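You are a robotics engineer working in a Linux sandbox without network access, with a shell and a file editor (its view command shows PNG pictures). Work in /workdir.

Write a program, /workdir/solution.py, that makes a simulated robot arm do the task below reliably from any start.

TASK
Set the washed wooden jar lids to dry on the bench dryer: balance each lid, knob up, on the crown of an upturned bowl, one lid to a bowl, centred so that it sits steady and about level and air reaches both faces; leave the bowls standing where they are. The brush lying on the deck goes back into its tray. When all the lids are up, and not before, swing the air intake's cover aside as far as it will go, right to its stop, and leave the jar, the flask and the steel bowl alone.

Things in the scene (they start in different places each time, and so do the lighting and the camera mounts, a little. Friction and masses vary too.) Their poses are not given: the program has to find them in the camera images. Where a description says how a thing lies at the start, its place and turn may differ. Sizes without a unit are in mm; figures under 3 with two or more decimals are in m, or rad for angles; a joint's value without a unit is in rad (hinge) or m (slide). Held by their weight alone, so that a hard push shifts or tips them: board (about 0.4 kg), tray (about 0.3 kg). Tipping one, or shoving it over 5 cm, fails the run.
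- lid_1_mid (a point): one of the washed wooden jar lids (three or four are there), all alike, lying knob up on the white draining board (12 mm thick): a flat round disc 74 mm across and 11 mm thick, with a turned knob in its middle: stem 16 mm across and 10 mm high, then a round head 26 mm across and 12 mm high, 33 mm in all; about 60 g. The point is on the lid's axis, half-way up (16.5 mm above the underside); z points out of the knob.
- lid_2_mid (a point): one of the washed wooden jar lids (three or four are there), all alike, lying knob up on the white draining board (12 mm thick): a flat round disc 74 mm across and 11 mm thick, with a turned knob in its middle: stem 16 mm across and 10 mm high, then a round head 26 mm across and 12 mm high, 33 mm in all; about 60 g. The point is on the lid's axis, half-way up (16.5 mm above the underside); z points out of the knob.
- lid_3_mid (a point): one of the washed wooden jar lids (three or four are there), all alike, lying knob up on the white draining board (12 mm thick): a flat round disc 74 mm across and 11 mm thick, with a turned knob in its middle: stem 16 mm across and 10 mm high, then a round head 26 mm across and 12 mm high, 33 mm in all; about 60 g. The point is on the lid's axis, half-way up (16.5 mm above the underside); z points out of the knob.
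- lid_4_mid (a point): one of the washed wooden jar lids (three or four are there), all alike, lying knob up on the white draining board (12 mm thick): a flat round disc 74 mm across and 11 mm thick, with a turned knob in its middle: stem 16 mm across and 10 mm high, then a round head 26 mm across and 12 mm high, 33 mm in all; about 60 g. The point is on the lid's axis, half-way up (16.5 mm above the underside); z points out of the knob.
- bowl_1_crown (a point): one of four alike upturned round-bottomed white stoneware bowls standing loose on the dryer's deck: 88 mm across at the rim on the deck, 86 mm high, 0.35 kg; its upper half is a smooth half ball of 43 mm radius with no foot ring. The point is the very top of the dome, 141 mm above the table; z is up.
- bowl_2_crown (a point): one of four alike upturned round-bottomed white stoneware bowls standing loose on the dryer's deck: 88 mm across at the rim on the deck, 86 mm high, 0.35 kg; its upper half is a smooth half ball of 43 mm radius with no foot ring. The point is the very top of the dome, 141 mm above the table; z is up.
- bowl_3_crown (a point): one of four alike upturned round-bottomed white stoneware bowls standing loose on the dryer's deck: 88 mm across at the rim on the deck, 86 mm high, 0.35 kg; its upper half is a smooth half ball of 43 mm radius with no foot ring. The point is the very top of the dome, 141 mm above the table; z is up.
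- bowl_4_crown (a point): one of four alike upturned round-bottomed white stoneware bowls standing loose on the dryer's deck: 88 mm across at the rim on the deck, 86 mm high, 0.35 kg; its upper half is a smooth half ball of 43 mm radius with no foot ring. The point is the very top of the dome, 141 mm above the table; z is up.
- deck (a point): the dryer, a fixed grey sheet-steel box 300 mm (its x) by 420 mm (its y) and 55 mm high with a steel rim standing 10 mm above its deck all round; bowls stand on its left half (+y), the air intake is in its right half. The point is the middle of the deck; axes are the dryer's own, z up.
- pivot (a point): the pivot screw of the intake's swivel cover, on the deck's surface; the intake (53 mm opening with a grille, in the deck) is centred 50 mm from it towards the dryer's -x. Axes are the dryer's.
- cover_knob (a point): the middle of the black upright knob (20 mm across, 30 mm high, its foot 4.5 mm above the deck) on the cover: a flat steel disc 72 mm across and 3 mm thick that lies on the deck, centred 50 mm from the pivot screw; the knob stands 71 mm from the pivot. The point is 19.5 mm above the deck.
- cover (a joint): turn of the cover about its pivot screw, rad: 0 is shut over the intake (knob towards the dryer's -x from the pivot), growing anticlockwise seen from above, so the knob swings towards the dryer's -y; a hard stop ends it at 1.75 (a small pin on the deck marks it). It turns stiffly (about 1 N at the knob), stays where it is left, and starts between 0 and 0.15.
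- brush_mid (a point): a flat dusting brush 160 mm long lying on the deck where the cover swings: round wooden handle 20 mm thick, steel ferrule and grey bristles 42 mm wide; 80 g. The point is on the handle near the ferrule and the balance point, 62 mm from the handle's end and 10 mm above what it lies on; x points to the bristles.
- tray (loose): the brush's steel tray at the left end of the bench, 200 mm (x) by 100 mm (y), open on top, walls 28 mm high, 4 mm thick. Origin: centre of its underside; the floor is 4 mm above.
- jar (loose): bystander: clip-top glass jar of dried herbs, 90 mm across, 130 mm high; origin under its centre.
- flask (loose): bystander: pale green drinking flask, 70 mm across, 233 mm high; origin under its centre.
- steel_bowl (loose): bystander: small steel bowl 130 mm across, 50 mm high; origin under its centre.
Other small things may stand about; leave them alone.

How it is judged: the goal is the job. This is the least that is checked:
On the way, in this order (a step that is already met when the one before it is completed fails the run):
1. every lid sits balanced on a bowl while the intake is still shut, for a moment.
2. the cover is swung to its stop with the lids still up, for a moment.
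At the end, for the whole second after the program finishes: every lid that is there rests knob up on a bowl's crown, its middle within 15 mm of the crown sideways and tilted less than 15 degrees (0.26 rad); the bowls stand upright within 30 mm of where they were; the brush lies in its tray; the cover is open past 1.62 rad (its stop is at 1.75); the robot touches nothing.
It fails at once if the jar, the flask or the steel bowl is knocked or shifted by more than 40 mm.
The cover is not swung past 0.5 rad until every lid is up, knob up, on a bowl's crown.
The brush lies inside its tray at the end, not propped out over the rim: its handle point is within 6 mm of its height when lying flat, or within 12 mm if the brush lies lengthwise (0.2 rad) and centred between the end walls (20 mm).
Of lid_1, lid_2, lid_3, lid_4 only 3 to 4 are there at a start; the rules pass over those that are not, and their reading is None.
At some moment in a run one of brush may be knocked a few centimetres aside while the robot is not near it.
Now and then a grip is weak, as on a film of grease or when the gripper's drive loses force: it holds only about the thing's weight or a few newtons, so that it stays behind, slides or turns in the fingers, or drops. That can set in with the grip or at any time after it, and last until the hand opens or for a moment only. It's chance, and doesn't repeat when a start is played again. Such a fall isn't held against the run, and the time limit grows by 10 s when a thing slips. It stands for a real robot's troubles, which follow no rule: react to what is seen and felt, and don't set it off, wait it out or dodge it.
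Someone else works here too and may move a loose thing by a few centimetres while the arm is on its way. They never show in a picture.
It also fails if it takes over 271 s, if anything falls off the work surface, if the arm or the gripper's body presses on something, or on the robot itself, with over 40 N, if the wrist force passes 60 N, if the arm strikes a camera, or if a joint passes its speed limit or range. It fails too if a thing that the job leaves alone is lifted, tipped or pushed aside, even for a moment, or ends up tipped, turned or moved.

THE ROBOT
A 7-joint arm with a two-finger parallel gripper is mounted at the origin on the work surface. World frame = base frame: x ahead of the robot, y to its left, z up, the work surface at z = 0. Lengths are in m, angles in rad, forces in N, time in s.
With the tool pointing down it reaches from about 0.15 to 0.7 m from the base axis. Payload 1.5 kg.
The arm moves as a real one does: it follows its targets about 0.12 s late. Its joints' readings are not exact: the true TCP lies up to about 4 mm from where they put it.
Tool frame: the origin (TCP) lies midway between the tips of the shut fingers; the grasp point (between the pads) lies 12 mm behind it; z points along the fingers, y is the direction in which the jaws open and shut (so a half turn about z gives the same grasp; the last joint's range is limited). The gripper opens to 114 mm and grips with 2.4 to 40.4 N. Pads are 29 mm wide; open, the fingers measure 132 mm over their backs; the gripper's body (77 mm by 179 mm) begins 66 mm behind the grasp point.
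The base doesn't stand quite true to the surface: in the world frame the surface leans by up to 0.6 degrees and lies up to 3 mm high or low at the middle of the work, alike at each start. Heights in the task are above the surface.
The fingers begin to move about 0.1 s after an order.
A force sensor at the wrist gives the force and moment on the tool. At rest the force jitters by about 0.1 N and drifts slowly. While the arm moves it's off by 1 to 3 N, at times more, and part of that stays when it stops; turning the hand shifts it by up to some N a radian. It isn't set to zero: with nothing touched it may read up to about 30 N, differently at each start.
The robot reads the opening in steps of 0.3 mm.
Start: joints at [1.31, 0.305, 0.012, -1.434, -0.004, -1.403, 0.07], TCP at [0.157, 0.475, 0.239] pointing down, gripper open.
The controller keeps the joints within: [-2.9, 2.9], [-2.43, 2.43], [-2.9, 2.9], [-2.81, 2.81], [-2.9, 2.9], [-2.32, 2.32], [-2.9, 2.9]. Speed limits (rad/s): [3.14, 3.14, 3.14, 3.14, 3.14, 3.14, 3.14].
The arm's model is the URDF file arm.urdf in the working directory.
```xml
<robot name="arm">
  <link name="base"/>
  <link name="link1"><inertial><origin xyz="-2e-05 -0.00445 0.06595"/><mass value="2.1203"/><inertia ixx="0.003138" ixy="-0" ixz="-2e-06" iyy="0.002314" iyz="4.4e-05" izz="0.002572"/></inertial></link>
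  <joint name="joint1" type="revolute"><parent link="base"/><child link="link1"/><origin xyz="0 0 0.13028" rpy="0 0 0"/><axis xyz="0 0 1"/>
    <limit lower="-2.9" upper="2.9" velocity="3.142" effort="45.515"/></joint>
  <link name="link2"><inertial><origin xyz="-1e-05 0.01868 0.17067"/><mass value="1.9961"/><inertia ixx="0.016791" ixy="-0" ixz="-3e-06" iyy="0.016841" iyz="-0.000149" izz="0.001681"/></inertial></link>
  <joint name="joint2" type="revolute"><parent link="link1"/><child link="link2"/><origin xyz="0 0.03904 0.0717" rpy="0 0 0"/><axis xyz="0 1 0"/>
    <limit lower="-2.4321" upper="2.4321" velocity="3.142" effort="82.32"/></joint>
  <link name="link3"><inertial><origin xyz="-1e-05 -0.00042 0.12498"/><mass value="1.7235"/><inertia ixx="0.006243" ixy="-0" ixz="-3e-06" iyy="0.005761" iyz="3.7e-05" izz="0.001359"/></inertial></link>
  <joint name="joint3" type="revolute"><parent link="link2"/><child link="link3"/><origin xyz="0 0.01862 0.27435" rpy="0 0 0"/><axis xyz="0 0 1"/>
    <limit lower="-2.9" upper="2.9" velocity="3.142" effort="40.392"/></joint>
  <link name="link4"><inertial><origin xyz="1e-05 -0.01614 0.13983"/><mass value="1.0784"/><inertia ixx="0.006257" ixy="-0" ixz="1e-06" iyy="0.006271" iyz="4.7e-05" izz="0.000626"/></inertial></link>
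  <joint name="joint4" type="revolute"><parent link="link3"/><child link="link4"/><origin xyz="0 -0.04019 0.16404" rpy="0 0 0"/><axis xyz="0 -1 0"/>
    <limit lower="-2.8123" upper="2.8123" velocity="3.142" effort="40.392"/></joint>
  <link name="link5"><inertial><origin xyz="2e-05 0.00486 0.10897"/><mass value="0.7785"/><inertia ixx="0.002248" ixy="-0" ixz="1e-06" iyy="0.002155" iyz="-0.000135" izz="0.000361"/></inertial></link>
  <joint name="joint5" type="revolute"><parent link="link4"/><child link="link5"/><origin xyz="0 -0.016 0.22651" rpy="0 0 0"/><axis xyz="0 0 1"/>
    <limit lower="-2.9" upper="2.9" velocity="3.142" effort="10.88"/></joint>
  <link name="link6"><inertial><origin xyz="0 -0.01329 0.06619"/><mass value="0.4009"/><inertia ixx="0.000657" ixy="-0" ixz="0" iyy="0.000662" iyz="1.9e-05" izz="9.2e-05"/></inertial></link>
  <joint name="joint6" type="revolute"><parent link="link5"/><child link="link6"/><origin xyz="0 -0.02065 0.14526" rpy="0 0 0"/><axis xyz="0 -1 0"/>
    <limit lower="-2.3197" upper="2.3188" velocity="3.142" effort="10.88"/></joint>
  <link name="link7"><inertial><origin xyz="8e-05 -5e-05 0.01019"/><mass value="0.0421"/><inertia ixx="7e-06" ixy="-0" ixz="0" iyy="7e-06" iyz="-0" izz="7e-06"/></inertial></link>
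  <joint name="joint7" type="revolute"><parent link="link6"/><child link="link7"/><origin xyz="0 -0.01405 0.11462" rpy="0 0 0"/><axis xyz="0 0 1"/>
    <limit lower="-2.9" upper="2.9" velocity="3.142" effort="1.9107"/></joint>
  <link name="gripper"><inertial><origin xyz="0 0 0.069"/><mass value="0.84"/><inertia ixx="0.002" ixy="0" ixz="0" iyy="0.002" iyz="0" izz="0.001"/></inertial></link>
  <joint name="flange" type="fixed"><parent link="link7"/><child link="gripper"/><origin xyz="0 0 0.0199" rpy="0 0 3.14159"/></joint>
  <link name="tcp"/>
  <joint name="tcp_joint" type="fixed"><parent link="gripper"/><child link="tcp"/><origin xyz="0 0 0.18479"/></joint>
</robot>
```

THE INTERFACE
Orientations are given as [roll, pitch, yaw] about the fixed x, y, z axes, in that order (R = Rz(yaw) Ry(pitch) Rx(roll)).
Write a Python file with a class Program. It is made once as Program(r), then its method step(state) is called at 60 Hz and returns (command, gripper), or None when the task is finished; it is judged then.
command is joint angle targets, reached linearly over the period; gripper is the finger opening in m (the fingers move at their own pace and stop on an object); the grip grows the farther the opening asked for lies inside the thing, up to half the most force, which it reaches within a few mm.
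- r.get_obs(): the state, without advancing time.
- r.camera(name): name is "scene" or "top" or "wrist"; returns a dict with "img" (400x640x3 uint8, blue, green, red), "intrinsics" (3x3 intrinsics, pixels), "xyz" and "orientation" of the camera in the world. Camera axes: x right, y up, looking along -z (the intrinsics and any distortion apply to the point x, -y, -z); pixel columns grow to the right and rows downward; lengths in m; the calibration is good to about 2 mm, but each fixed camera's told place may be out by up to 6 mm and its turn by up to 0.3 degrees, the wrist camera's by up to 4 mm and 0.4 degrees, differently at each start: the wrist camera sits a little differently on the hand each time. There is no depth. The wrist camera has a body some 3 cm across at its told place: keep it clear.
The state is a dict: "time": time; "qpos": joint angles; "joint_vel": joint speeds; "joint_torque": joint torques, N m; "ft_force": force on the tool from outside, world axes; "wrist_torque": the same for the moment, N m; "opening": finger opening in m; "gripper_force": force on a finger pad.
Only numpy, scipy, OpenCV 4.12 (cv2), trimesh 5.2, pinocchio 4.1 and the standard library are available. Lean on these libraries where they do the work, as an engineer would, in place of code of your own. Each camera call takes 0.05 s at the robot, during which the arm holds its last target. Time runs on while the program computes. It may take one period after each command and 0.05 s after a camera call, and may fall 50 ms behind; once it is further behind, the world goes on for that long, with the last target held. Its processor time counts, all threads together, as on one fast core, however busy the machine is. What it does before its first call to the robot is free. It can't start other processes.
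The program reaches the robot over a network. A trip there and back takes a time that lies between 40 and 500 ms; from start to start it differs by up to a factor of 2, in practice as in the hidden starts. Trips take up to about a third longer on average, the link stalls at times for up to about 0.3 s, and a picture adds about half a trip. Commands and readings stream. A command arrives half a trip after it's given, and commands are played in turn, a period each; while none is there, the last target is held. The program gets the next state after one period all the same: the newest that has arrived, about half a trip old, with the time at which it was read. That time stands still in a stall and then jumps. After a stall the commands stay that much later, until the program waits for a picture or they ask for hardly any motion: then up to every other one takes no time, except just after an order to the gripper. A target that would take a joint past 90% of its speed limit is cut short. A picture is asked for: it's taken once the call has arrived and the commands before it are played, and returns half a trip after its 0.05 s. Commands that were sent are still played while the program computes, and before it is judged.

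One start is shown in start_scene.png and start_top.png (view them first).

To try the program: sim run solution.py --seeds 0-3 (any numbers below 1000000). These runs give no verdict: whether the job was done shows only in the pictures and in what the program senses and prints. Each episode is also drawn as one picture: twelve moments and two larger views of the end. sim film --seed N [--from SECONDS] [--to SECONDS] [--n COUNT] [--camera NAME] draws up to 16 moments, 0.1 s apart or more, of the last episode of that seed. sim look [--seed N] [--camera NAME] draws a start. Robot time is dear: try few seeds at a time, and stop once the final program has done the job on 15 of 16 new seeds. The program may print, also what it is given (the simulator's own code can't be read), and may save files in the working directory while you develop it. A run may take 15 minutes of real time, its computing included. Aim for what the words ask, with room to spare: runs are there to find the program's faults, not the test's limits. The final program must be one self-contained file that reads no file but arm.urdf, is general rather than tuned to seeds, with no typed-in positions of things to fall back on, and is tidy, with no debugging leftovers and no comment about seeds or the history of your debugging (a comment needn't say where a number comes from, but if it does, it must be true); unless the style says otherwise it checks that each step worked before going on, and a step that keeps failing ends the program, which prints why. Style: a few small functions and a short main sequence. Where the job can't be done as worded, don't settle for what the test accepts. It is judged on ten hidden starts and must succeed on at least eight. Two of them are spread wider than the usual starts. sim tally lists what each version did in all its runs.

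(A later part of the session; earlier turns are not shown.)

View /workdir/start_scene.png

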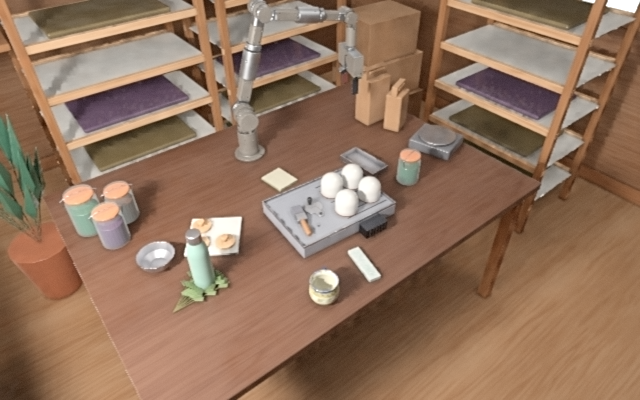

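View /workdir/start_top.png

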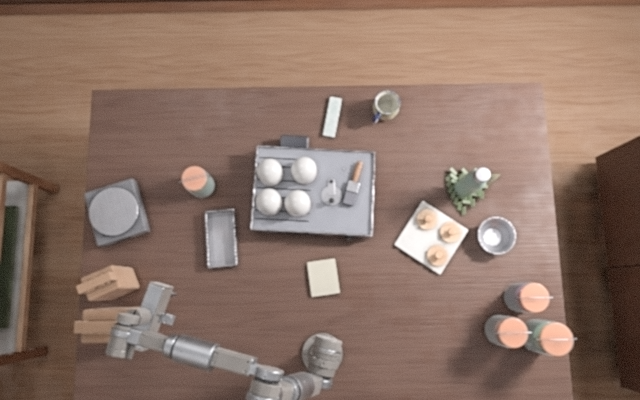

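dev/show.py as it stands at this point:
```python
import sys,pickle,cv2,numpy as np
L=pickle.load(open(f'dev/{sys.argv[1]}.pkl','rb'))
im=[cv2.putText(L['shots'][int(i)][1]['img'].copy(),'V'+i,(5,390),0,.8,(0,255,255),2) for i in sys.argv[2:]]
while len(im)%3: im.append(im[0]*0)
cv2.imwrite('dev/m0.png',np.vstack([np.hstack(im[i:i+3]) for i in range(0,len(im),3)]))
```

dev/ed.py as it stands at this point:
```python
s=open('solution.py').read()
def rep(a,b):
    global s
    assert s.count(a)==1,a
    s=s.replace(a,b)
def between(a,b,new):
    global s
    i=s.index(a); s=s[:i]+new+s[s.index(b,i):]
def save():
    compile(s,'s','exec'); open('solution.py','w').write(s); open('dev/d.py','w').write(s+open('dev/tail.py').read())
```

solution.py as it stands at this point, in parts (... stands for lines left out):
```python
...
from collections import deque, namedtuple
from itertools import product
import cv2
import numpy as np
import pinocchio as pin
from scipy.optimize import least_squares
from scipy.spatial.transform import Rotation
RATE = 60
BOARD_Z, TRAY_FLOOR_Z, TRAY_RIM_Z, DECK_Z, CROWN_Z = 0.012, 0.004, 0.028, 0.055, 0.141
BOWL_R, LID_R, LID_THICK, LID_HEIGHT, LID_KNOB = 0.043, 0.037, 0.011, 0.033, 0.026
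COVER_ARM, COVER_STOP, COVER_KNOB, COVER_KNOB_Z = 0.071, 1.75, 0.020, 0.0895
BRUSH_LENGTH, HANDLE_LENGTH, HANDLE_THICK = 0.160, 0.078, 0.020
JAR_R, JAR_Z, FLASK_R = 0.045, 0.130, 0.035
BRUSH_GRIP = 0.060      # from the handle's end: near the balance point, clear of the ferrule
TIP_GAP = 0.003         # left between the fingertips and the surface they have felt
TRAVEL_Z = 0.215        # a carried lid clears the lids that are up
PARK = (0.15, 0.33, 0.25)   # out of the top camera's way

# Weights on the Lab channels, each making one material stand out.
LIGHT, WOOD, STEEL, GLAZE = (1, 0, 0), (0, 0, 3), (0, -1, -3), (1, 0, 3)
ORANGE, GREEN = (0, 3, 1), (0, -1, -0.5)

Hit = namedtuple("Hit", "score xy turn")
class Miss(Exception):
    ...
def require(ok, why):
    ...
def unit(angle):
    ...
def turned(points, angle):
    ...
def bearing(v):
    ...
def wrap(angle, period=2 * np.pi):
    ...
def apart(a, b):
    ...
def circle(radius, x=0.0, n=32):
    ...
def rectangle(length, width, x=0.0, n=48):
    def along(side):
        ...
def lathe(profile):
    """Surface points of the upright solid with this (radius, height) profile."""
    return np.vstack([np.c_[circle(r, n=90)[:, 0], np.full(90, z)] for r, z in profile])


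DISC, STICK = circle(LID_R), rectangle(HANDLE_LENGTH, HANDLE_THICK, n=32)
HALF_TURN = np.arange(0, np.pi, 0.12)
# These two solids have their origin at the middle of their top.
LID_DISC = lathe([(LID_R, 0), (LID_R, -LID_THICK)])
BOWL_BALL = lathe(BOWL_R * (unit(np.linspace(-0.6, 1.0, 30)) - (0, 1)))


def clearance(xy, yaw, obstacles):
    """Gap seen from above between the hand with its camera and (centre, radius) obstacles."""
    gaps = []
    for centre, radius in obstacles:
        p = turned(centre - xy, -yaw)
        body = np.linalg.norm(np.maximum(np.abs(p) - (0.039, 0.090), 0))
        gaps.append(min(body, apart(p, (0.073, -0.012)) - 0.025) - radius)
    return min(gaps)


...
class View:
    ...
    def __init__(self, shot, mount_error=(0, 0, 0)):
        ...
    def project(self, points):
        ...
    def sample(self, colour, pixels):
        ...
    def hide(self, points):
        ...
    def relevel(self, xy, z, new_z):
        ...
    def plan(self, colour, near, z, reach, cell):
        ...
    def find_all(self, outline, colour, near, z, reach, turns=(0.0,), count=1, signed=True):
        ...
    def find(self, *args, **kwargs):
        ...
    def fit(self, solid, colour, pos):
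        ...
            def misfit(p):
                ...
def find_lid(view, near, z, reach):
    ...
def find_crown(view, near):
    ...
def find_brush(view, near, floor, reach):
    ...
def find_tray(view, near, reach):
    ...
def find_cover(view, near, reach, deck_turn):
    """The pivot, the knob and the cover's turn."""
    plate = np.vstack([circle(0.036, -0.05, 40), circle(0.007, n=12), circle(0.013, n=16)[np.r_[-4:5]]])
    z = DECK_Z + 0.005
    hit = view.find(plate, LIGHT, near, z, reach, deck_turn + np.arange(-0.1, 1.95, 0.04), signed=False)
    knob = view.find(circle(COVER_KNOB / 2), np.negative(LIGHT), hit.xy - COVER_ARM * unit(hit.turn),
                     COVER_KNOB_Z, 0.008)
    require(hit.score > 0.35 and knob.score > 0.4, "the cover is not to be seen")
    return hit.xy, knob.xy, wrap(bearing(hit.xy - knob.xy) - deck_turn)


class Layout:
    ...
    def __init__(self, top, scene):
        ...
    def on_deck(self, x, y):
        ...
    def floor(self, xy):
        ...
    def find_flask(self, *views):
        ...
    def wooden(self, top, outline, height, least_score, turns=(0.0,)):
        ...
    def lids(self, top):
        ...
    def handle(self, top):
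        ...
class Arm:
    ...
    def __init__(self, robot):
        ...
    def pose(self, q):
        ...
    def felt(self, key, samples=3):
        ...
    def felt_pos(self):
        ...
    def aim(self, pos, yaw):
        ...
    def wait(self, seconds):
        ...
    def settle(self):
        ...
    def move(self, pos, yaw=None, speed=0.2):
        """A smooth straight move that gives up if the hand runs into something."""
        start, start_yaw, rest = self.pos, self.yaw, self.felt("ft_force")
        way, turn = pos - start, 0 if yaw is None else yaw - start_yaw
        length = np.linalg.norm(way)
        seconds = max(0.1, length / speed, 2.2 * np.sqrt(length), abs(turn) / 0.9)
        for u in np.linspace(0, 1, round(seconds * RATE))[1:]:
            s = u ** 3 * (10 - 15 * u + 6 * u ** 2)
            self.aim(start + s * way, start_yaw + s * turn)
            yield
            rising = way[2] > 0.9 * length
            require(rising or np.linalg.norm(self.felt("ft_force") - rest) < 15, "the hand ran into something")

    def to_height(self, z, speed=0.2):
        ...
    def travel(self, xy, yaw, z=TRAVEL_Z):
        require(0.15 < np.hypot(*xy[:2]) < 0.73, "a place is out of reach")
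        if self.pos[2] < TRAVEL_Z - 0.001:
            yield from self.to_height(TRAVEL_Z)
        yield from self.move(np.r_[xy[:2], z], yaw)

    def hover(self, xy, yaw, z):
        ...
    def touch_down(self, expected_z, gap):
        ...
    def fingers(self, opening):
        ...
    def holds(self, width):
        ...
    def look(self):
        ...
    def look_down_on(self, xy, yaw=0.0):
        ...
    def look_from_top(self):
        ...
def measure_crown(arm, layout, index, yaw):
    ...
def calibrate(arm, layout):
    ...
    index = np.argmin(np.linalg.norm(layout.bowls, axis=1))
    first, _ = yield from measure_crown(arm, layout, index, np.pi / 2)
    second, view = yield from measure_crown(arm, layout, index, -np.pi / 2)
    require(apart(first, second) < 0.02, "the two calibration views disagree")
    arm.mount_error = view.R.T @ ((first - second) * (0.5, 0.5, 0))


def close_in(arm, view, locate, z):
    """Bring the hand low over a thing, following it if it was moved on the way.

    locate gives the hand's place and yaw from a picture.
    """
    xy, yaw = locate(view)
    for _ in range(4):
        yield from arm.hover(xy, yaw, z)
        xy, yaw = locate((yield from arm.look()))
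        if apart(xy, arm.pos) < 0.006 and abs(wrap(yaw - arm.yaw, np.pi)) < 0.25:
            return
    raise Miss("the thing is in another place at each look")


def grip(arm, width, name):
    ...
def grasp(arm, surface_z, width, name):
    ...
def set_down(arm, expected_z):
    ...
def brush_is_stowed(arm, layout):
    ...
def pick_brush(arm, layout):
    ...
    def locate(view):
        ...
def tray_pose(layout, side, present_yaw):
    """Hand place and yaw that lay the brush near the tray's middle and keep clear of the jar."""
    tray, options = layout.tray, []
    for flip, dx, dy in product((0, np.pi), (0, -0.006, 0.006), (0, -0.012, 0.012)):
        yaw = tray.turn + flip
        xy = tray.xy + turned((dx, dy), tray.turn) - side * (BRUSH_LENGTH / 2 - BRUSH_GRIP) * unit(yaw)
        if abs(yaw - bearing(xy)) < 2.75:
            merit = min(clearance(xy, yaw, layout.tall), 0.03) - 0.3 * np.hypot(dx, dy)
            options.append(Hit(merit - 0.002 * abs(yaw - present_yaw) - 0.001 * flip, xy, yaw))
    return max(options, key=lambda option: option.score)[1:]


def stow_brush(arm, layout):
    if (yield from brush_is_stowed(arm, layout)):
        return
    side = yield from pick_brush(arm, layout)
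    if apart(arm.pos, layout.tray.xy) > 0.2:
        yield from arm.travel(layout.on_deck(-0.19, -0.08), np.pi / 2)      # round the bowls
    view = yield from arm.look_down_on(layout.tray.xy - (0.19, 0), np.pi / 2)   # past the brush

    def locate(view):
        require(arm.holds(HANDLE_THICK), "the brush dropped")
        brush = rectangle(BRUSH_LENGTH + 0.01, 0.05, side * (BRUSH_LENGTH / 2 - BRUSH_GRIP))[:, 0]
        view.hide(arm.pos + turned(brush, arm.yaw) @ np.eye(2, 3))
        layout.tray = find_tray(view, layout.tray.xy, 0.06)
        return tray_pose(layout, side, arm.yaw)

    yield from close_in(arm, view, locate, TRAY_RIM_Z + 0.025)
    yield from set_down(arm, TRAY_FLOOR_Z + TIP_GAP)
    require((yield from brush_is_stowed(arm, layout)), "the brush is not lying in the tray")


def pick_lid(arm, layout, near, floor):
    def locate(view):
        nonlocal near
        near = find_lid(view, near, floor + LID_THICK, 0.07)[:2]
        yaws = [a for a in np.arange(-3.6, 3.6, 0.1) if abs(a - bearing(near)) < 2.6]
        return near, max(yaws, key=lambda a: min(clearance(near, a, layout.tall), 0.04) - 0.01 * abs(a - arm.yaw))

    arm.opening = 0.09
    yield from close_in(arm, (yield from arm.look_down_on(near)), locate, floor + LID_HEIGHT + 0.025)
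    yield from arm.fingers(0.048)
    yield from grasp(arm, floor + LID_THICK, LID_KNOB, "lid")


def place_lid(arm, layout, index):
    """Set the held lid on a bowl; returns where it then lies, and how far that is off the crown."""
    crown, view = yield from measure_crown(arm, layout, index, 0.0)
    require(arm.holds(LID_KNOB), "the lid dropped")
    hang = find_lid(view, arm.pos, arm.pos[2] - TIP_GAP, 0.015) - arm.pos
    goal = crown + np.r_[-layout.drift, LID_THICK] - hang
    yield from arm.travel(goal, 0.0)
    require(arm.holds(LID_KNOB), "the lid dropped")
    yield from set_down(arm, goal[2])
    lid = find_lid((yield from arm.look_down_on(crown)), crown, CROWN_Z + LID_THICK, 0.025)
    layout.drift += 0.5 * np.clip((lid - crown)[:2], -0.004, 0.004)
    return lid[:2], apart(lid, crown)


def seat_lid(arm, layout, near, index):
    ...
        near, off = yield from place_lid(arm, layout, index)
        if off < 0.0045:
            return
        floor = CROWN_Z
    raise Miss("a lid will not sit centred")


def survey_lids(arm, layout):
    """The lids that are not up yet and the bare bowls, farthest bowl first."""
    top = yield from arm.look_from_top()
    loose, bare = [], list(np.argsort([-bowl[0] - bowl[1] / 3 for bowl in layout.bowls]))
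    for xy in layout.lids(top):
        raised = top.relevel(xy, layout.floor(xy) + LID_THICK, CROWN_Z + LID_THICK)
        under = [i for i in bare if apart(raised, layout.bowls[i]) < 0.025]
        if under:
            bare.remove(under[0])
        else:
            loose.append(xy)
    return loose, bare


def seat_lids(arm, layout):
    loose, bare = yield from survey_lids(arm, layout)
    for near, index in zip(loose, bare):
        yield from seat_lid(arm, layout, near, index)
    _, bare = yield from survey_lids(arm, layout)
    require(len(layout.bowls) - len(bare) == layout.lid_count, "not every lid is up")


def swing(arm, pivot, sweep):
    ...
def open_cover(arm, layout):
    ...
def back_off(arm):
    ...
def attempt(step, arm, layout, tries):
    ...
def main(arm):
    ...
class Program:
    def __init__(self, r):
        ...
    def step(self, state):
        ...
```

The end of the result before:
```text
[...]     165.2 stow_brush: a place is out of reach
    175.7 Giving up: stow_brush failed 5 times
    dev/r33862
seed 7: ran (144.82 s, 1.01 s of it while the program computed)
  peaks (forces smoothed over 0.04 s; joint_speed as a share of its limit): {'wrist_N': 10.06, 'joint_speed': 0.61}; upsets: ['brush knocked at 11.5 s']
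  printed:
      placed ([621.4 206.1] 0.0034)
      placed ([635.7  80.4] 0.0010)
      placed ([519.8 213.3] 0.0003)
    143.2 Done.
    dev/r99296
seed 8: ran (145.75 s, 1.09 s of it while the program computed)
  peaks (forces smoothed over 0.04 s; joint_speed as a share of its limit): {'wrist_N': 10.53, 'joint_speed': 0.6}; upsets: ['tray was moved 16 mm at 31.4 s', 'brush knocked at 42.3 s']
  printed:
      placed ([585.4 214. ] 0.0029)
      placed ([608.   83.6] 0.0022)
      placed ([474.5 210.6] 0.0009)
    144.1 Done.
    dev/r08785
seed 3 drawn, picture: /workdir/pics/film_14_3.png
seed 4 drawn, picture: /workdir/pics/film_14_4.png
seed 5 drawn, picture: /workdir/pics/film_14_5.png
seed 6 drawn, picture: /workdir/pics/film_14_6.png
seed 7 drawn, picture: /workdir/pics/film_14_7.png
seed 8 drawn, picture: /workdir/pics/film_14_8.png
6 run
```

```bash
cd /workdir; grep -E "tray|deck" dev/r64732.txt | head -16; echo; grep -E "tray|brush" dev/r33862.txt | head -9; echo; tail -14 dev/r60913.txt; for f in r64732 r29769 r60913 r99296 r08785; do grep -A0 -E "find_crown|find_lid|find_cover" dev/$f.txt | sed -n '3,7p;$p'; done; python3 dev/show.py r64732 8 9 10; cp dev/m0.png dev/m1.png; python3 dev/show.py r60913 24 25 26 14 18 22
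```

View /workdir/dev/m0.png

View /workdir/dev/m1.png

```text
0.0 find_tray V0 (0.6954 [520.  325.1] 0.0000)
8.8 [-0.6 -0.4 -0.1] ((deck (0.6052 [528.5  11.2] 0.0100)) (tray (0.6954 [520.  325.1] 0.0000)) (board (0.7808 [ 392.7 -339. ] 1.4800)) (bowls ([461.8  60.1] [467.1 162.9] [593.4  36.6] [585.2 165.6])) (tall (([652.2 451.8] 0.0450) ([ 552.7 -539. ] 0.0350))) (clutter ([681.6 484.4] [ 497.2 -529.7] [  31.5 -650.6] [662.2 490.5] [263.7 206.7] [  80.2 -647.7] [ 498.8 -507.2] [ 88.8 530.7] [ 610.6 -510.1] [711.  484.8])) (lid_count 4) (brush [ 499.2 -142.6]) (drift [0. 0.]))
11.3 find_tray V4 (0.7675 [507. 352.] 0.0100)
28.3 find_tray V7 (0.7880 [507. 352.] 0.0100)
28.3 tray_pose ([487.  351.8] 0.0100)
32.0 find_tray V8 (0.4133 [517.3 352.6] 0.0200)
32.0 tray_pose ([497.3 352.2] 0.0200)
35.1 find_tray V9 (0.4488 [507.1 352. ] 0.0200)
35.1 tray_pose ([487.1 351.6] 0.0200)
38.2 find_tray V10 (0.4103 [518.9 352.6] 0.0100)
38.2 tray_pose ([498.9 352.4] 0.0100)
41.3 find_tray V11 (0.4401 [508.1 352.6] 0.0100)
41.3 tray_pose ([488.1 352.4] 0.0100)
55.7 find_tray V12 (0.7729 [508.1 352.6] 0.0100)
74.7 find_tray V16 (0.7887 [507.1 352.6] 0.0100)
74.7 tray_pose ([487.1 352.4] 0.0100)

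0.0 find_tray V0 (0.6725 [546.5 459.8] 0.0700)
8.8 [-1.7 -0.9 -0.2] ((deck (0.5931 [554.5  19.3] -0.0200)) (tray (0.6725 [546.5 459.8] 0.0700)) (board (0.8158 [ 471.  -326.9] 0.0000)) (bowls ([500.1 170. ] [479.3  49.8] [615.9 167.3] [626.6  48.9])) (tall (([760.6 399. ] 0.0450) ([ 547.  -534.9] 0.0350))) (clutter ([801.9 426.1] [ 903.6 -258. ] [ 612.5 -512.4] [801.7 404.2] [264.5 207.3] [  39.4 -642.2] [ 616.1 -605.6] [798.9 454.8] [  90.1 -639.3] [101.3 525.1] [ 604.8 -549.3])) (lid_count 4) (brush [ 619.8 -126.8]) (drift [0. 0.]))
11.3 find_tray V4 (0.7819 [546.5 462.8] 0.0800)
15.0 find_brush V5 (0.7914 [596.2 -98.5] 3.1987)
16.9 find_brush V6 (0.7593 [594.1 -98.5] 3.1987)
30.2 find_tray V7 (0.7878 [547.5 462.8] 0.0700)
30.2 tray_pose ([567.5 464.2] 0.0700)
30.2 PRINT stow_brush: a place is out of reach
44.3 find_tray V8 (0.7815 [546.5 462.8] 0.0800)

119.5 find_lid V22 [522.3 204.6 146.3]
119.5 < place_lid ([522.3 204.6] 0.0011) [448.4 217.1 215. ] 0.0000
119.5 > survey_lids [448.4 217.1 215. ]
121.2 lids V23 ([660.1  84.3] [540.  212.8] [660.1 212.8])
121.2 < survey_lids (() (1)) [150. 330. 250.] 0.0000
124.5 PRINT open_cover: the cover is not to be seen
126.0 find_cover V25 ([602.8 -12.8] [536.7 -12.1] 0.0193)
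128.6 find_cover V26 ([602.8 -11.9] [535.9 -10.4] 0.0071)
132.2 > swing [535.9 -10.4  75.5]
138.8 < swing None [610.8 -82.2  75.6] 0.1890
141.4 find_cover V27 ([604.6 -11.9] [613.3 -82.5] 1.7230)
144.7 find_tray V28 (0.8318 [421.3 386.3] -0.0500)
144.7 find_brush V28 (0.7832 [415.3 379.4] 6.2044)
144.7 PRINT Done.
8.8 find_crown V3 [461.8  60.1 139.6]
--
92.2 find_lid V20 [ 336.8 -371.6   18.1]
--
94.6 find_lid V21 [ 336.2 -372.4   16.5]
210.2 find_cover V39 ([565.  -43.9] [ 579.3 -114.6] 1.7604)
8.9 find_crown V3 [517.9  77.7 135.2]
--
46.3 find_lid V11 [ 349.3 -396.5   11.7]
--
48.7 find_lid V12 [ 348.3 -397.2   10.9]
167.7 find_cover V30 ([609.5 -32. ] [ 616.5 -102.1] 1.7705)
8.7 find_crown V3 [511.1  99.5 137.4]
--
47.4 find_lid V11 [ 365.1 -264.1   13.7]
--
49.7 find_lid V12 [ 363.5 -263.8   12.7]
141.4 find_cover V27 ([604.6 -11.9] [613.3 -82.5] 1.7230)
8.7 find_crown V3 [505.7 114.7 139.4]
--
45.0 find_lid V11 [ 438.1 -264.8   17.6]
--
47.4 find_lid V12 [ 437.6 -264.9   15.8]
139.5 find_cover V26 ([592.   -8.8] [601.5 -78.7] 1.7361)
8.8 find_crown V3 [481.9  91.6 139.5]
--
48.6 find_lid V12 [ 463.6 -241.3   16.7]
--
51.0 find_lid V13 [ 462.5 -240.6   15.7]
140.7 find_cover V27 ([580.6   1.2] [597.9 -67.4] 1.7687)
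```

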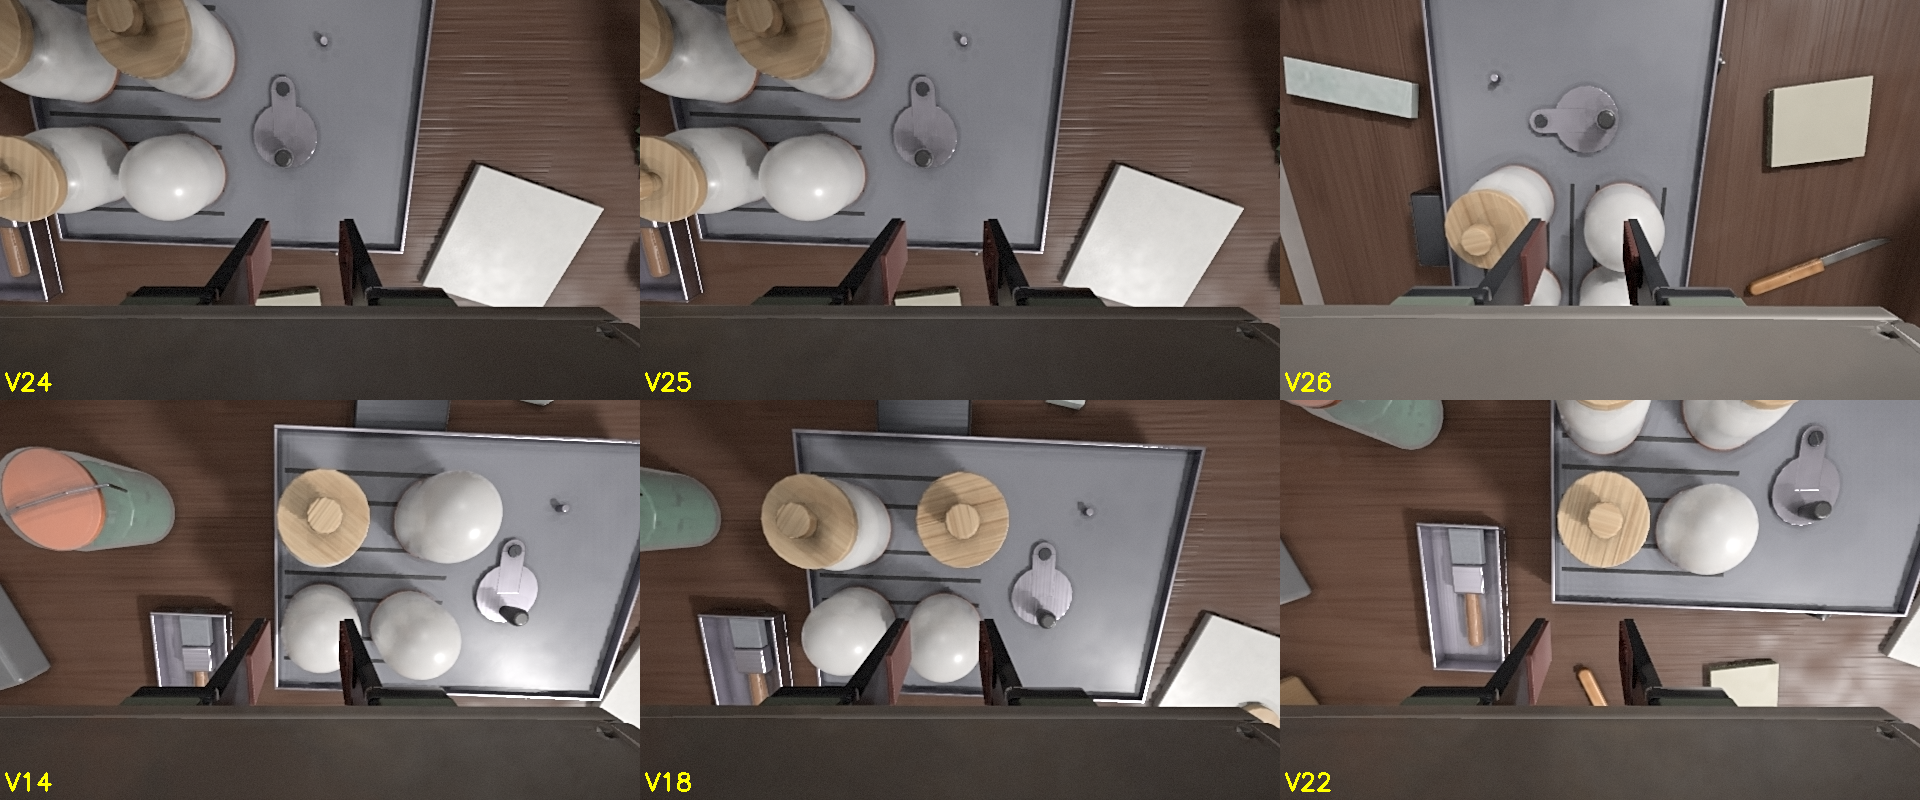

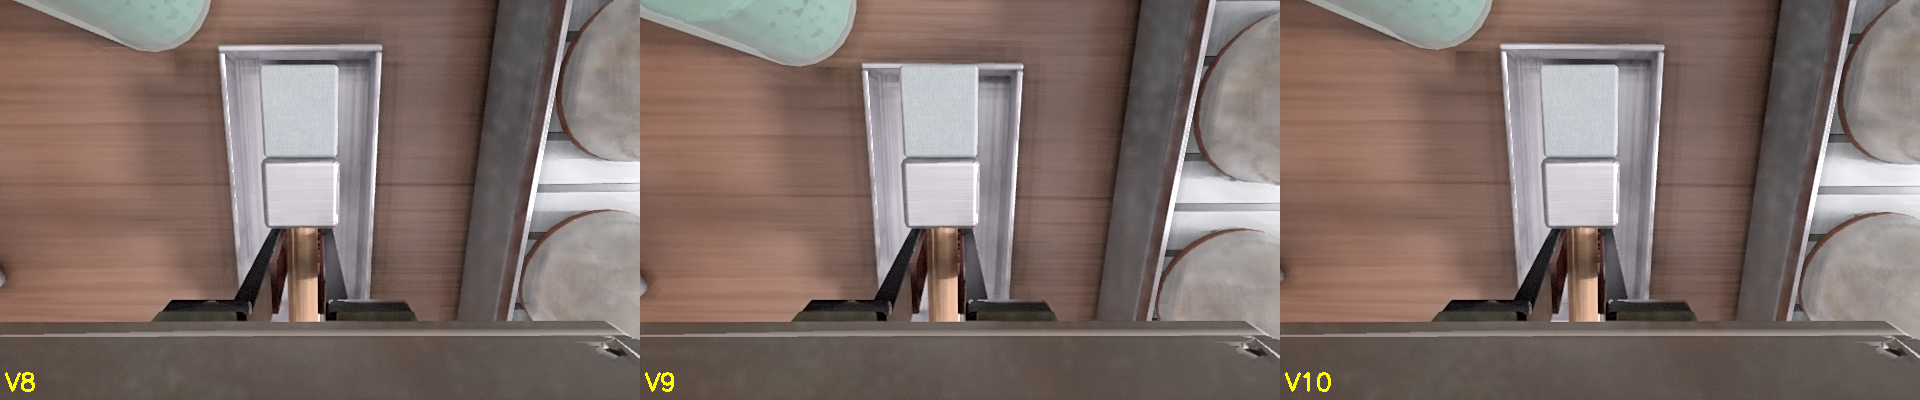

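```bash
cd /workdir; cat > dev/t2.py <<'E'
import sys,pickle,glob,re; sys.path.insert(0,'.')
from solution import *
np.set_printoptions(precision=1,suppress=True,linewidth=200,legacy='1.25')
def vec(l): return np.array(re.search(r'\[(.*?)\]',l).group(1).split(),float)/1e3
cases=[];tiles=[]
for f in ['r64732','r29769','r60913','r99296','r08785']:
    L=pickle.load(open(f'dev/{f}.pkl','rb')); ev=[e for e in L['ev'] if ' fit ' not in e]; log=np.array(L['log'])
    for i,e in enumerate(ev):
        if '> place_lid' in e:
            n=int(re.search(r'V(\d+)',ev[i+1]).group(1)); t,sh,m=L['shots'][n]; v=View(sh,m)
            crown,lid,touch,res=vec(ev[i+1]),vec(ev[i+2]),vec(ev[i+4]),vec(ev[i+5])
            pos=log[np.searchsorted(log[:,0],t),1:4]
            true=pos+np.r_[crown[:2]+(res-crown)[:2]/1.32,crown[2]+.011]-touch
            cases.append((f,v,lid,true))
            if len(tiles)<8 and len(cases)%2:
                im=cv2.resize(sh['img'][170:310,230:385],None,fx=3,fy=3,interpolation=cv2.INTER_CUBIC)
                for p in v.project(LID_DISC+true)[::2]: cv2.circle(im,tuple(((p-(230,170)+.5)*3).astype(int)),1,(0,255,0),-1)
                tiles.append(im)
cv2.imwrite('dev/m0.png',np.vstack([np.hstack(tiles[:4]),np.hstack(tiles[4:])]))
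for col in (WOOD,(.5,-1,3)):
 for prof in ([(37,0),(37,-11)],[(36.7,0),(36.7,-11)],[(36.7,0),(36.7,-6)],[(36.7,0),(36.7,-3)],[(37,0),(37,-1)],[(36.7,0),(36.7,-1)],[(36,0),(36,-11)]):
    S=lathe(np.array(prof)/1e3); r=[v.fit(S,col,lid) for f,v,lid,true in cases]; d=np.array([a[0]-c[3] for a,c in zip(r,cases)])*1e3
    print(col,prof,d.mean(0),d.std(0),round(min(a[1] for a in r),2),d[:,0])
E
python3 dev/t2.py
```

View /workdir/dev/m0.png

```text
(0, 0, 3) [(37, 0), (37, -11)] [-2.2  0.  -2.4] [0.4 0.3 1.1] 0.45 [-2.3 -2.3 -2.1 -3.1 -1.7 -2.4 -1.9 -1.9 -2.4 -1.8 -2.4 -2.5 -2.4 -1.8 -2.1 -2.9 -1.7]
(0, 0, 3) [(36.7, 0), (36.7, -11)] [-1.6 -0.1 -1.1] [0.3 0.3 1.1] 0.45 [-1.8 -1.7 -1.5 -2.3 -1.1 -1.8 -1.5 -1.3 -1.8 -1.2 -1.8 -1.9 -1.8 -1.3 -1.6 -2.3 -1.2]
(0, 0, 3) [(36.7, 0), (36.7, -6)] [-0.7 -0.3 -0.4] [0.5 0.3 1.8] 0.42 [-0.8 -0.6 -0.3 -1.9 -0.2 -0.8 -0.9  0.  -1.2 -0.6 -0.6 -0.9 -0.8 -0.9 -0.4 -1.3  0.2]
(0, 0, 3) [(36.7, 0), (36.7, -3)] [-0.1 -0.4  0.5] [0.6 0.4 1.7] 0.43 [-0.1 -0.1  0.3 -1.4  0.3 -0.3  0.2  0.6 -0.9 -0.3  0.  -0.  -0.3 -0.3  0.5 -0.7  1. ]
(0, 0, 3) [(37, 0), (37, -1)] [-0.3 -0.4 -0.5] [0.6 0.4 1.6] 0.38 [-0.4 -0.7 -0.  -1.7 -0.  -0.5  0.1  0.4 -0.8 -0.6 -0.1 -0.3 -0.5  0.1  0.3 -1.   0.9]
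(0, 0, 3) [(36.7, 0), (36.7, -1)] [ 0.3 -0.4  0.8] [0.6 0.4 1.6] 0.42 [ 0.2 -0.1  0.6 -1.1  0.6  0.1  0.7  1.  -0.2  0.   0.5  0.4  0.   0.5  0.8 -0.4  1.6]
(0, 0, 3) [(36, 0), (36, -11)] [-0.3 -0.3  2. ] [0.4 0.3 1.3] 0.45 [-0.4 -0.3 -0.1 -1.   0.3 -0.3  0.  -0.  -0.5  0.2 -0.5 -0.5 -0.4 -0.3 -0.2 -0.9  0.2]
(0.5, -1, 3) [(37, 0), (37, -11)] [-2.2 -0.4 -3.1] [0.6 0.4 0.9] 0.47 [-2.1 -2.1 -2.8 -3.  -1.5 -2.9 -2.5 -2.3 -1.3 -0.9 -2.8 -1.9 -2.6 -1.9 -1.9 -2.7 -2.1]
(0.5, -1, 3) [(36.7, 0), (36.7, -11)] [-1.6 -0.5 -1.7] [0.6 0.4 0.8] 0.5 [-1.5 -1.5 -2.2 -2.5 -0.9 -2.3 -1.9 -1.7 -0.8 -0.3 -1.4 -1.  -2.  -1.3 -1.3 -2.1 -1.6]
(0.5, -1, 3) [(36.7, 0), (36.7, -6)] [-1.  -0.5 -1. ] [0.6 0.4 1. ] 0.53 [-0.7 -1.  -1.8 -1.7 -0.8 -1.7 -1.2 -1.2 -0.2  0.1 -2.1 -0.9 -1.  -0.4 -0.8 -1.1 -0.4]
(0.5, -1, 3) [(36.7, 0), (36.7, -3)] [-0.8 -0.6 -0.8] [0.5 0.4 0.8] 0.61 [-0.7 -1.  -1.4 -1.9 -0.6 -1.3 -1.1 -1.1  0.   0.2 -1.4 -0.6 -1.1 -0.3 -0.4 -1.  -0.2]
(0.5, -1, 3) [(37, 0), (37, -1)] [-1.2 -0.5 -1.9] [0.5 0.4 0.9] 0.6 [-1.2 -1.4 -1.6 -2.3 -1.  -1.5 -1.5 -1.4 -0.4 -0.1 -1.6 -1.  -1.4 -0.9 -0.8 -1.6 -0.9]
(0.5, -1, 3) [(36.7, 0), (36.7, -1)] [-0.6 -0.5 -0.5] [0.5 0.4 0.9] 0.6 [-0.7 -0.7 -1.  -1.7 -0.4 -0.9 -0.9 -0.8  0.2  0.5 -1.  -0.3 -0.8 -0.3 -0.2 -0.9 -0.3]
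(0.5, -1, 3) [(36, 0), (36, -11)] [-0.2 -0.7  1.5] [0.5 0.4 0.8] 0.52 [-0.1 -0.2 -0.8 -1.   0.5 -0.8 -0.5 -0.3  0.5  1.  -0.2  0.2 -0.6  0.   0.1 -0.8 -0.2]
```

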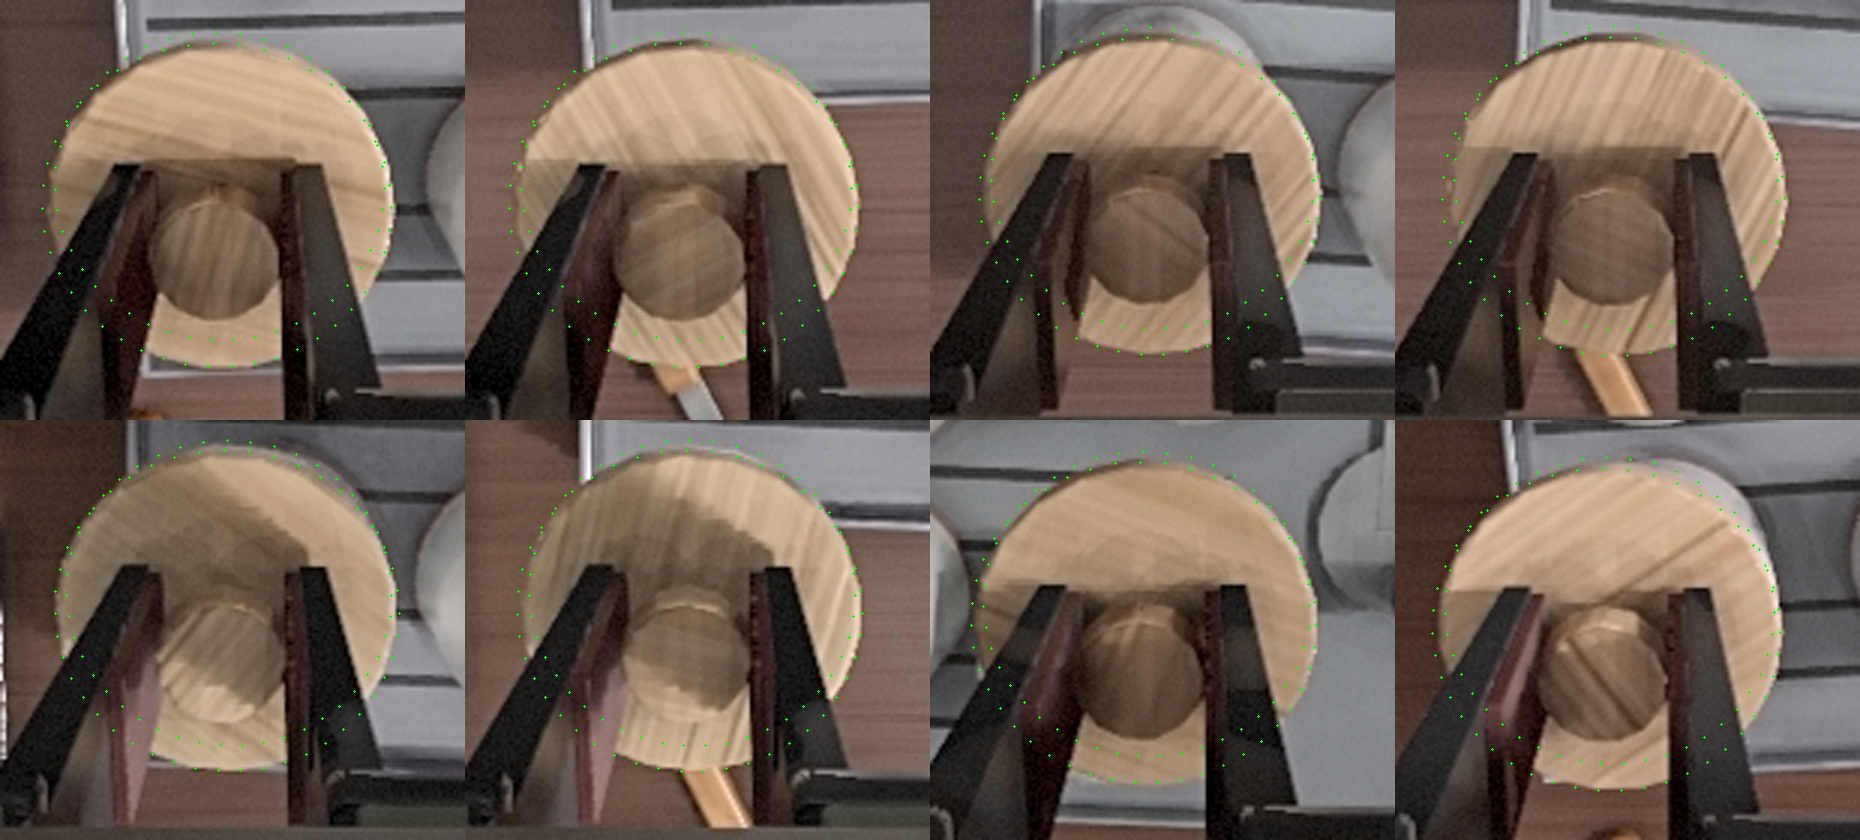

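```bash
cd /workdir; sed -i 's/for prof in (.*/for prof in ([(36.5,0),(35.5,-11)],[(36.5,0),(36,-11)]):/; s/(WOOD,(.5,-1,3))/(WOOD,)/' dev/t2.py; python3 dev/t2.py; PYTHONPATH=dev python3 - <<'E'
from ed import *
rep("LID_DISC = lathe([(LID_R, 0), (LID_R, -LID_THICK)])","LID_DISC = lathe([(LID_R - 0.0005, 0), (LID_R - 0.0015, -LID_THICK)])    # its shaded edge looks smaller")
rep("hit.score > 0.35 and knob.score > 0.4","hit.score > 0.2 and knob.score > 0.25")
rep('''        view.hide(arm.pos + turned(brush, arm.yaw) @ np.eye(2, 3))
''','''        for part, height in ((brush, 0), (rectangle(0.06, 0.2)[:, 0], 0.05)):      # the brush, the hand
            view.hide(arm.pos + np.c_[turned(part, arm.yaw), np.full(len(part), height)])
''')
rep('''        way, turn = pos - start,''','''        pos = np.r_[pos[:2], min(pos[2], highest_reach(pos))]
        way, turn = pos - start,''')
rep("< 0.73, \"a place","< 0.765, \"a place")
rep('''def clearance(''','''def highest_reach(xy):
    """Height of the fingertips over xy with the elbow almost straight."""
    return np.sqrt(0.8 ** 2 - xy[0] ** 2 - xy[1] ** 2) - 0.117


def clearance(''')
between("            merit = min(clearance","    return max(options",'''            cost = (max(0.03 - clearance(xy, yaw, layout.tall), 0) + max(np.hypot(*xy) - 0.735, 0) +
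                    0.3 * np.hypot(dx, dy) + 0.002 * abs(yaw - present_yaw) + 0.001 * flip)
            options.append((cost, xy, yaw))
''')
rep("return max(options, key=lambda option: option.score)[1:]","return min(options, key=lambda option: option[0])[1:]")
rep("def close_in(arm, view, locate, z):","def close_in(arm, view, locate, z, tolerance=0.005):")
rep("apart(xy, arm.pos) < 0.006","apart(xy, arm.pos) < tolerance")
rep("locate, TRAY_RIM_Z + 0.025)","locate, TRAY_RIM_Z + 0.025, tolerance=0.008)")
between("def pick_lid(","    arm.opening = 0.09",'''def pick_lid(arm, layout, near, floor):
    obstacles = layout.tall + [(bowl, LID_R) for bowl in layout.bowls if floor < CROWN_Z]

    def locate(view):
        nonlocal near
        near = find_lid(view, near, floor + LID_THICK, 0.07)[:2]
        yaws = [a for a in np.arange(-3.6, 3.6, 0.1) if abs(a - bearing(near)) < 2.6]
        yaw = max(yaws, key=lambda a: min(clearance(near, a, obstacles), 0.04) - 0.01 * abs(a - arm.yaw))
        require(clearance(near, yaw, obstacles) > 0, "no room for the hand at a lid")
        return near, yaw

''')
between("def place_lid(","    crown, view =",'''def lid_offset(arm, crown):
    """How far the lid on a bowl lies from the crown."""
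    view = yield from arm.look_down_on(crown)
    return find_lid(view, crown, CROWN_Z + LID_THICK, 0.03)[:2] - crown[:2]


def place_lid(arm, layout, index):
    """Set the held lid on a bowl; returns its offset from the crown."""
''')
between("    lid = find_lid((yield from arm.look_down_on(crown))","def survey_lids",'''    offset = yield from lid_offset(arm, crown)
    layout.drift += 0.5 * np.clip(offset, -0.003, 0.003)
    return offset


def centre_lid(arm, layout, index):
    """Check a lid that is up, and set it down again if it is off the crown."""
    offset = yield from lid_offset(arm, layout.bowls[index])
    if np.hypot(*offset) > CENTRED:
        yield from pick_lid(arm, layout, layout.bowls[index] + offset, CROWN_Z)
        offset = yield from place_lid(arm, layout, index)
    require(np.hypot(*offset) <= CENTRED, "a lid sits off its crown")


''')
rep('''        yield from seat_lid(arm, layout, near, index)
''','''        yield from pick_lid(arm, layout, near, layout.floor(near))
        yield from place_lid(arm, layout, index)
''')
rep('''    require(len(layout.bowls) - len(bare) == layout.lid_count, "not every lid is up")
''','''    capped = [index for index in range(len(layout.bowls)) if index not in bare]
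    require(len(capped) == layout.lid_count, "not every lid is up")
    for index in capped:
        yield from centre_lid(arm, layout, index)
''')
rep("TRAVEL_Z = 0.215 ","CENTRED = 0.005         # a lid this far off the crown leans by about 7 degrees\nTRAVEL_Z = 0.215 ")
save()
E
cat > dev/inj.py <<'E'

_P2=Program
class Program(_P2):
    n=0; until=0; did=0
    def step(s,st):
        r=_P2.step(s,st)
        if r is None: return r
        a=s.arm
        if not hasattr(s,'ys'):
            g=np.random.default_rng(_L['shots'][0][1]['img'].sum()); s.ys=list(g.uniform(-.3,.1,2)); s.yb=g.uniform(-.08,.25)
        if a.picked_at and st['time']>s.until+3 and a.pos[2]>.2:
            if a.holds(LID_KNOB) and st['opening']>.023 and s.ys and a.felt_pos()[1]>s.ys[0]-.05:
                s.ys.pop(0); s.until=st['time']+.35; print('INJECT lid',a.felt_pos())
            elif st['opening']<.022 and not s.did and a.felt_pos()[1]>s.yb-.05:
                s.did=1; s.until=st['time']+.35; print('INJECT brush',a.felt_pos())
        return (r[0],.029) if st['time']<s.until else r
E
cat dev/d.py dev/inj.py > dev/di.py; sim run dev/di.py --seeds 5-7
```

```text
(0, 0, 3) [(36.5, 0), (35.5, -11)] [-0.1 -0.3  0.7] [0.5 0.4 1.6] 0.4 [-0.1 -0.   0.2 -1.2  0.4 -0.3 -0.3 -0.3 -0.7  0.1  0.2 -0.4 -0.3  0.1  0.4 -0.7  0.7]
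(0, 0, 3) [(36.5, 0), (36, -11)] [-0.7 -0.2  0.1] [0.4 0.3 1.5] 0.42 [-0.7 -0.6 -0.3 -1.8 -0.3 -0.8 -0.8 -0.3 -0.9 -0.3 -0.5 -1.  -0.8 -0.6 -0.4 -1.3 -0.1]
seed 5: ran (49.24 s, 1.12 s of it while the program computed)
  peaks (forces smoothed over 0.04 s; joint_speed as a share of its limit): {'wrist_N': 8.49, 'joint_speed': 0.59}; upsets: ['brush knocked at 29.7 s']
  printed:
    28.8 INJECT brush [0.3296 0.0836 0.2153]
    30.3 stow_brush: the brush dropped
    34.8 stow_brush: a place is out of reach
    38.8 stow_brush: the brush is not to be seen
    42.8 stow_brush: the brush is not to be seen
    46.7 stow_brush: a place is out of reach
    47.9 Giving up: stow_brush failed 5 times
    dev/r60913
seed 6: ran (193.66 s, 0.99 s of it while the program computed)
  peaks (forces smoothed over 0.04 s; joint_speed as a share of its limit): {'wrist_N': 8.78, 'joint_speed': 0.6}; upsets: ['brush knocked at 7.2 s']
  printed:
    25.5 INJECT brush [ 0.5961 -0.0987  0.1374]
    30.2 stow_brush: the brush dropped
    83.3 INJECT lid [0.4922 0.0054 0.2169]
    84.7 seat_lids: the lid dropped
    101.9 INJECT lid [ 0.5111 -0.2691  0.1066]
    105.0 seat_lids: the lid dropped
      placed [-0.4 -0.3]
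      placed [0.1 0.7]
      placed [-0.6  0.9]
    183.0 seat_lids: no lid where one was expected
    186.0 seat_lids: not every lid is up
    187.7 seat_lids: not every lid is up
    189.5 seat_lids: not every lid is up
    191.2 seat_lids: not every lid is up
    192.3 Giving up: seat_lids failed 7 times
    dev/r33862
seed 7: ran (158.75 s, 0.96 s of it while the program computed)
  peaks (forces smoothed over 0.04 s; joint_speed as a share of its limit): {'wrist_N': 16.11, 'joint_speed': 0.73}; upsets: ['brush knocked at 11.5 s']
  printed:
    27.9 INJECT brush [0.3034 0.149  0.2153]
    29.4 stow_brush: the brush dropped
    80.9 INJECT lid [0.5082 0.0204 0.2169]
    82.4 seat_lids: the lid dropped
    101.2 INJECT lid [0.5019 0.0312 0.217 ]
    102.6 seat_lids: the lid dropped
      placed [-0.3  0.1]
    133.6 seat_lids: the lid's outline is unclear
    139.5 seat_lids: the lid's outline is unclear
    145.3 seat_lids: no room for the hand at a lid
    150.9 seat_lids: no room for the hand at a lid
    156.6 seat_lids: the lid's outline is unclear
    157.3 Giving up: seat_lids failed 7 times
    dev/r99296
seed 5 drawn, picture: /workdir/pics/film_17_5.png
seed 6 drawn, picture: /workdir/pics/film_17_6.png
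seed 7 drawn, picture: /workdir/pics/film_17_7.png
3 run
```

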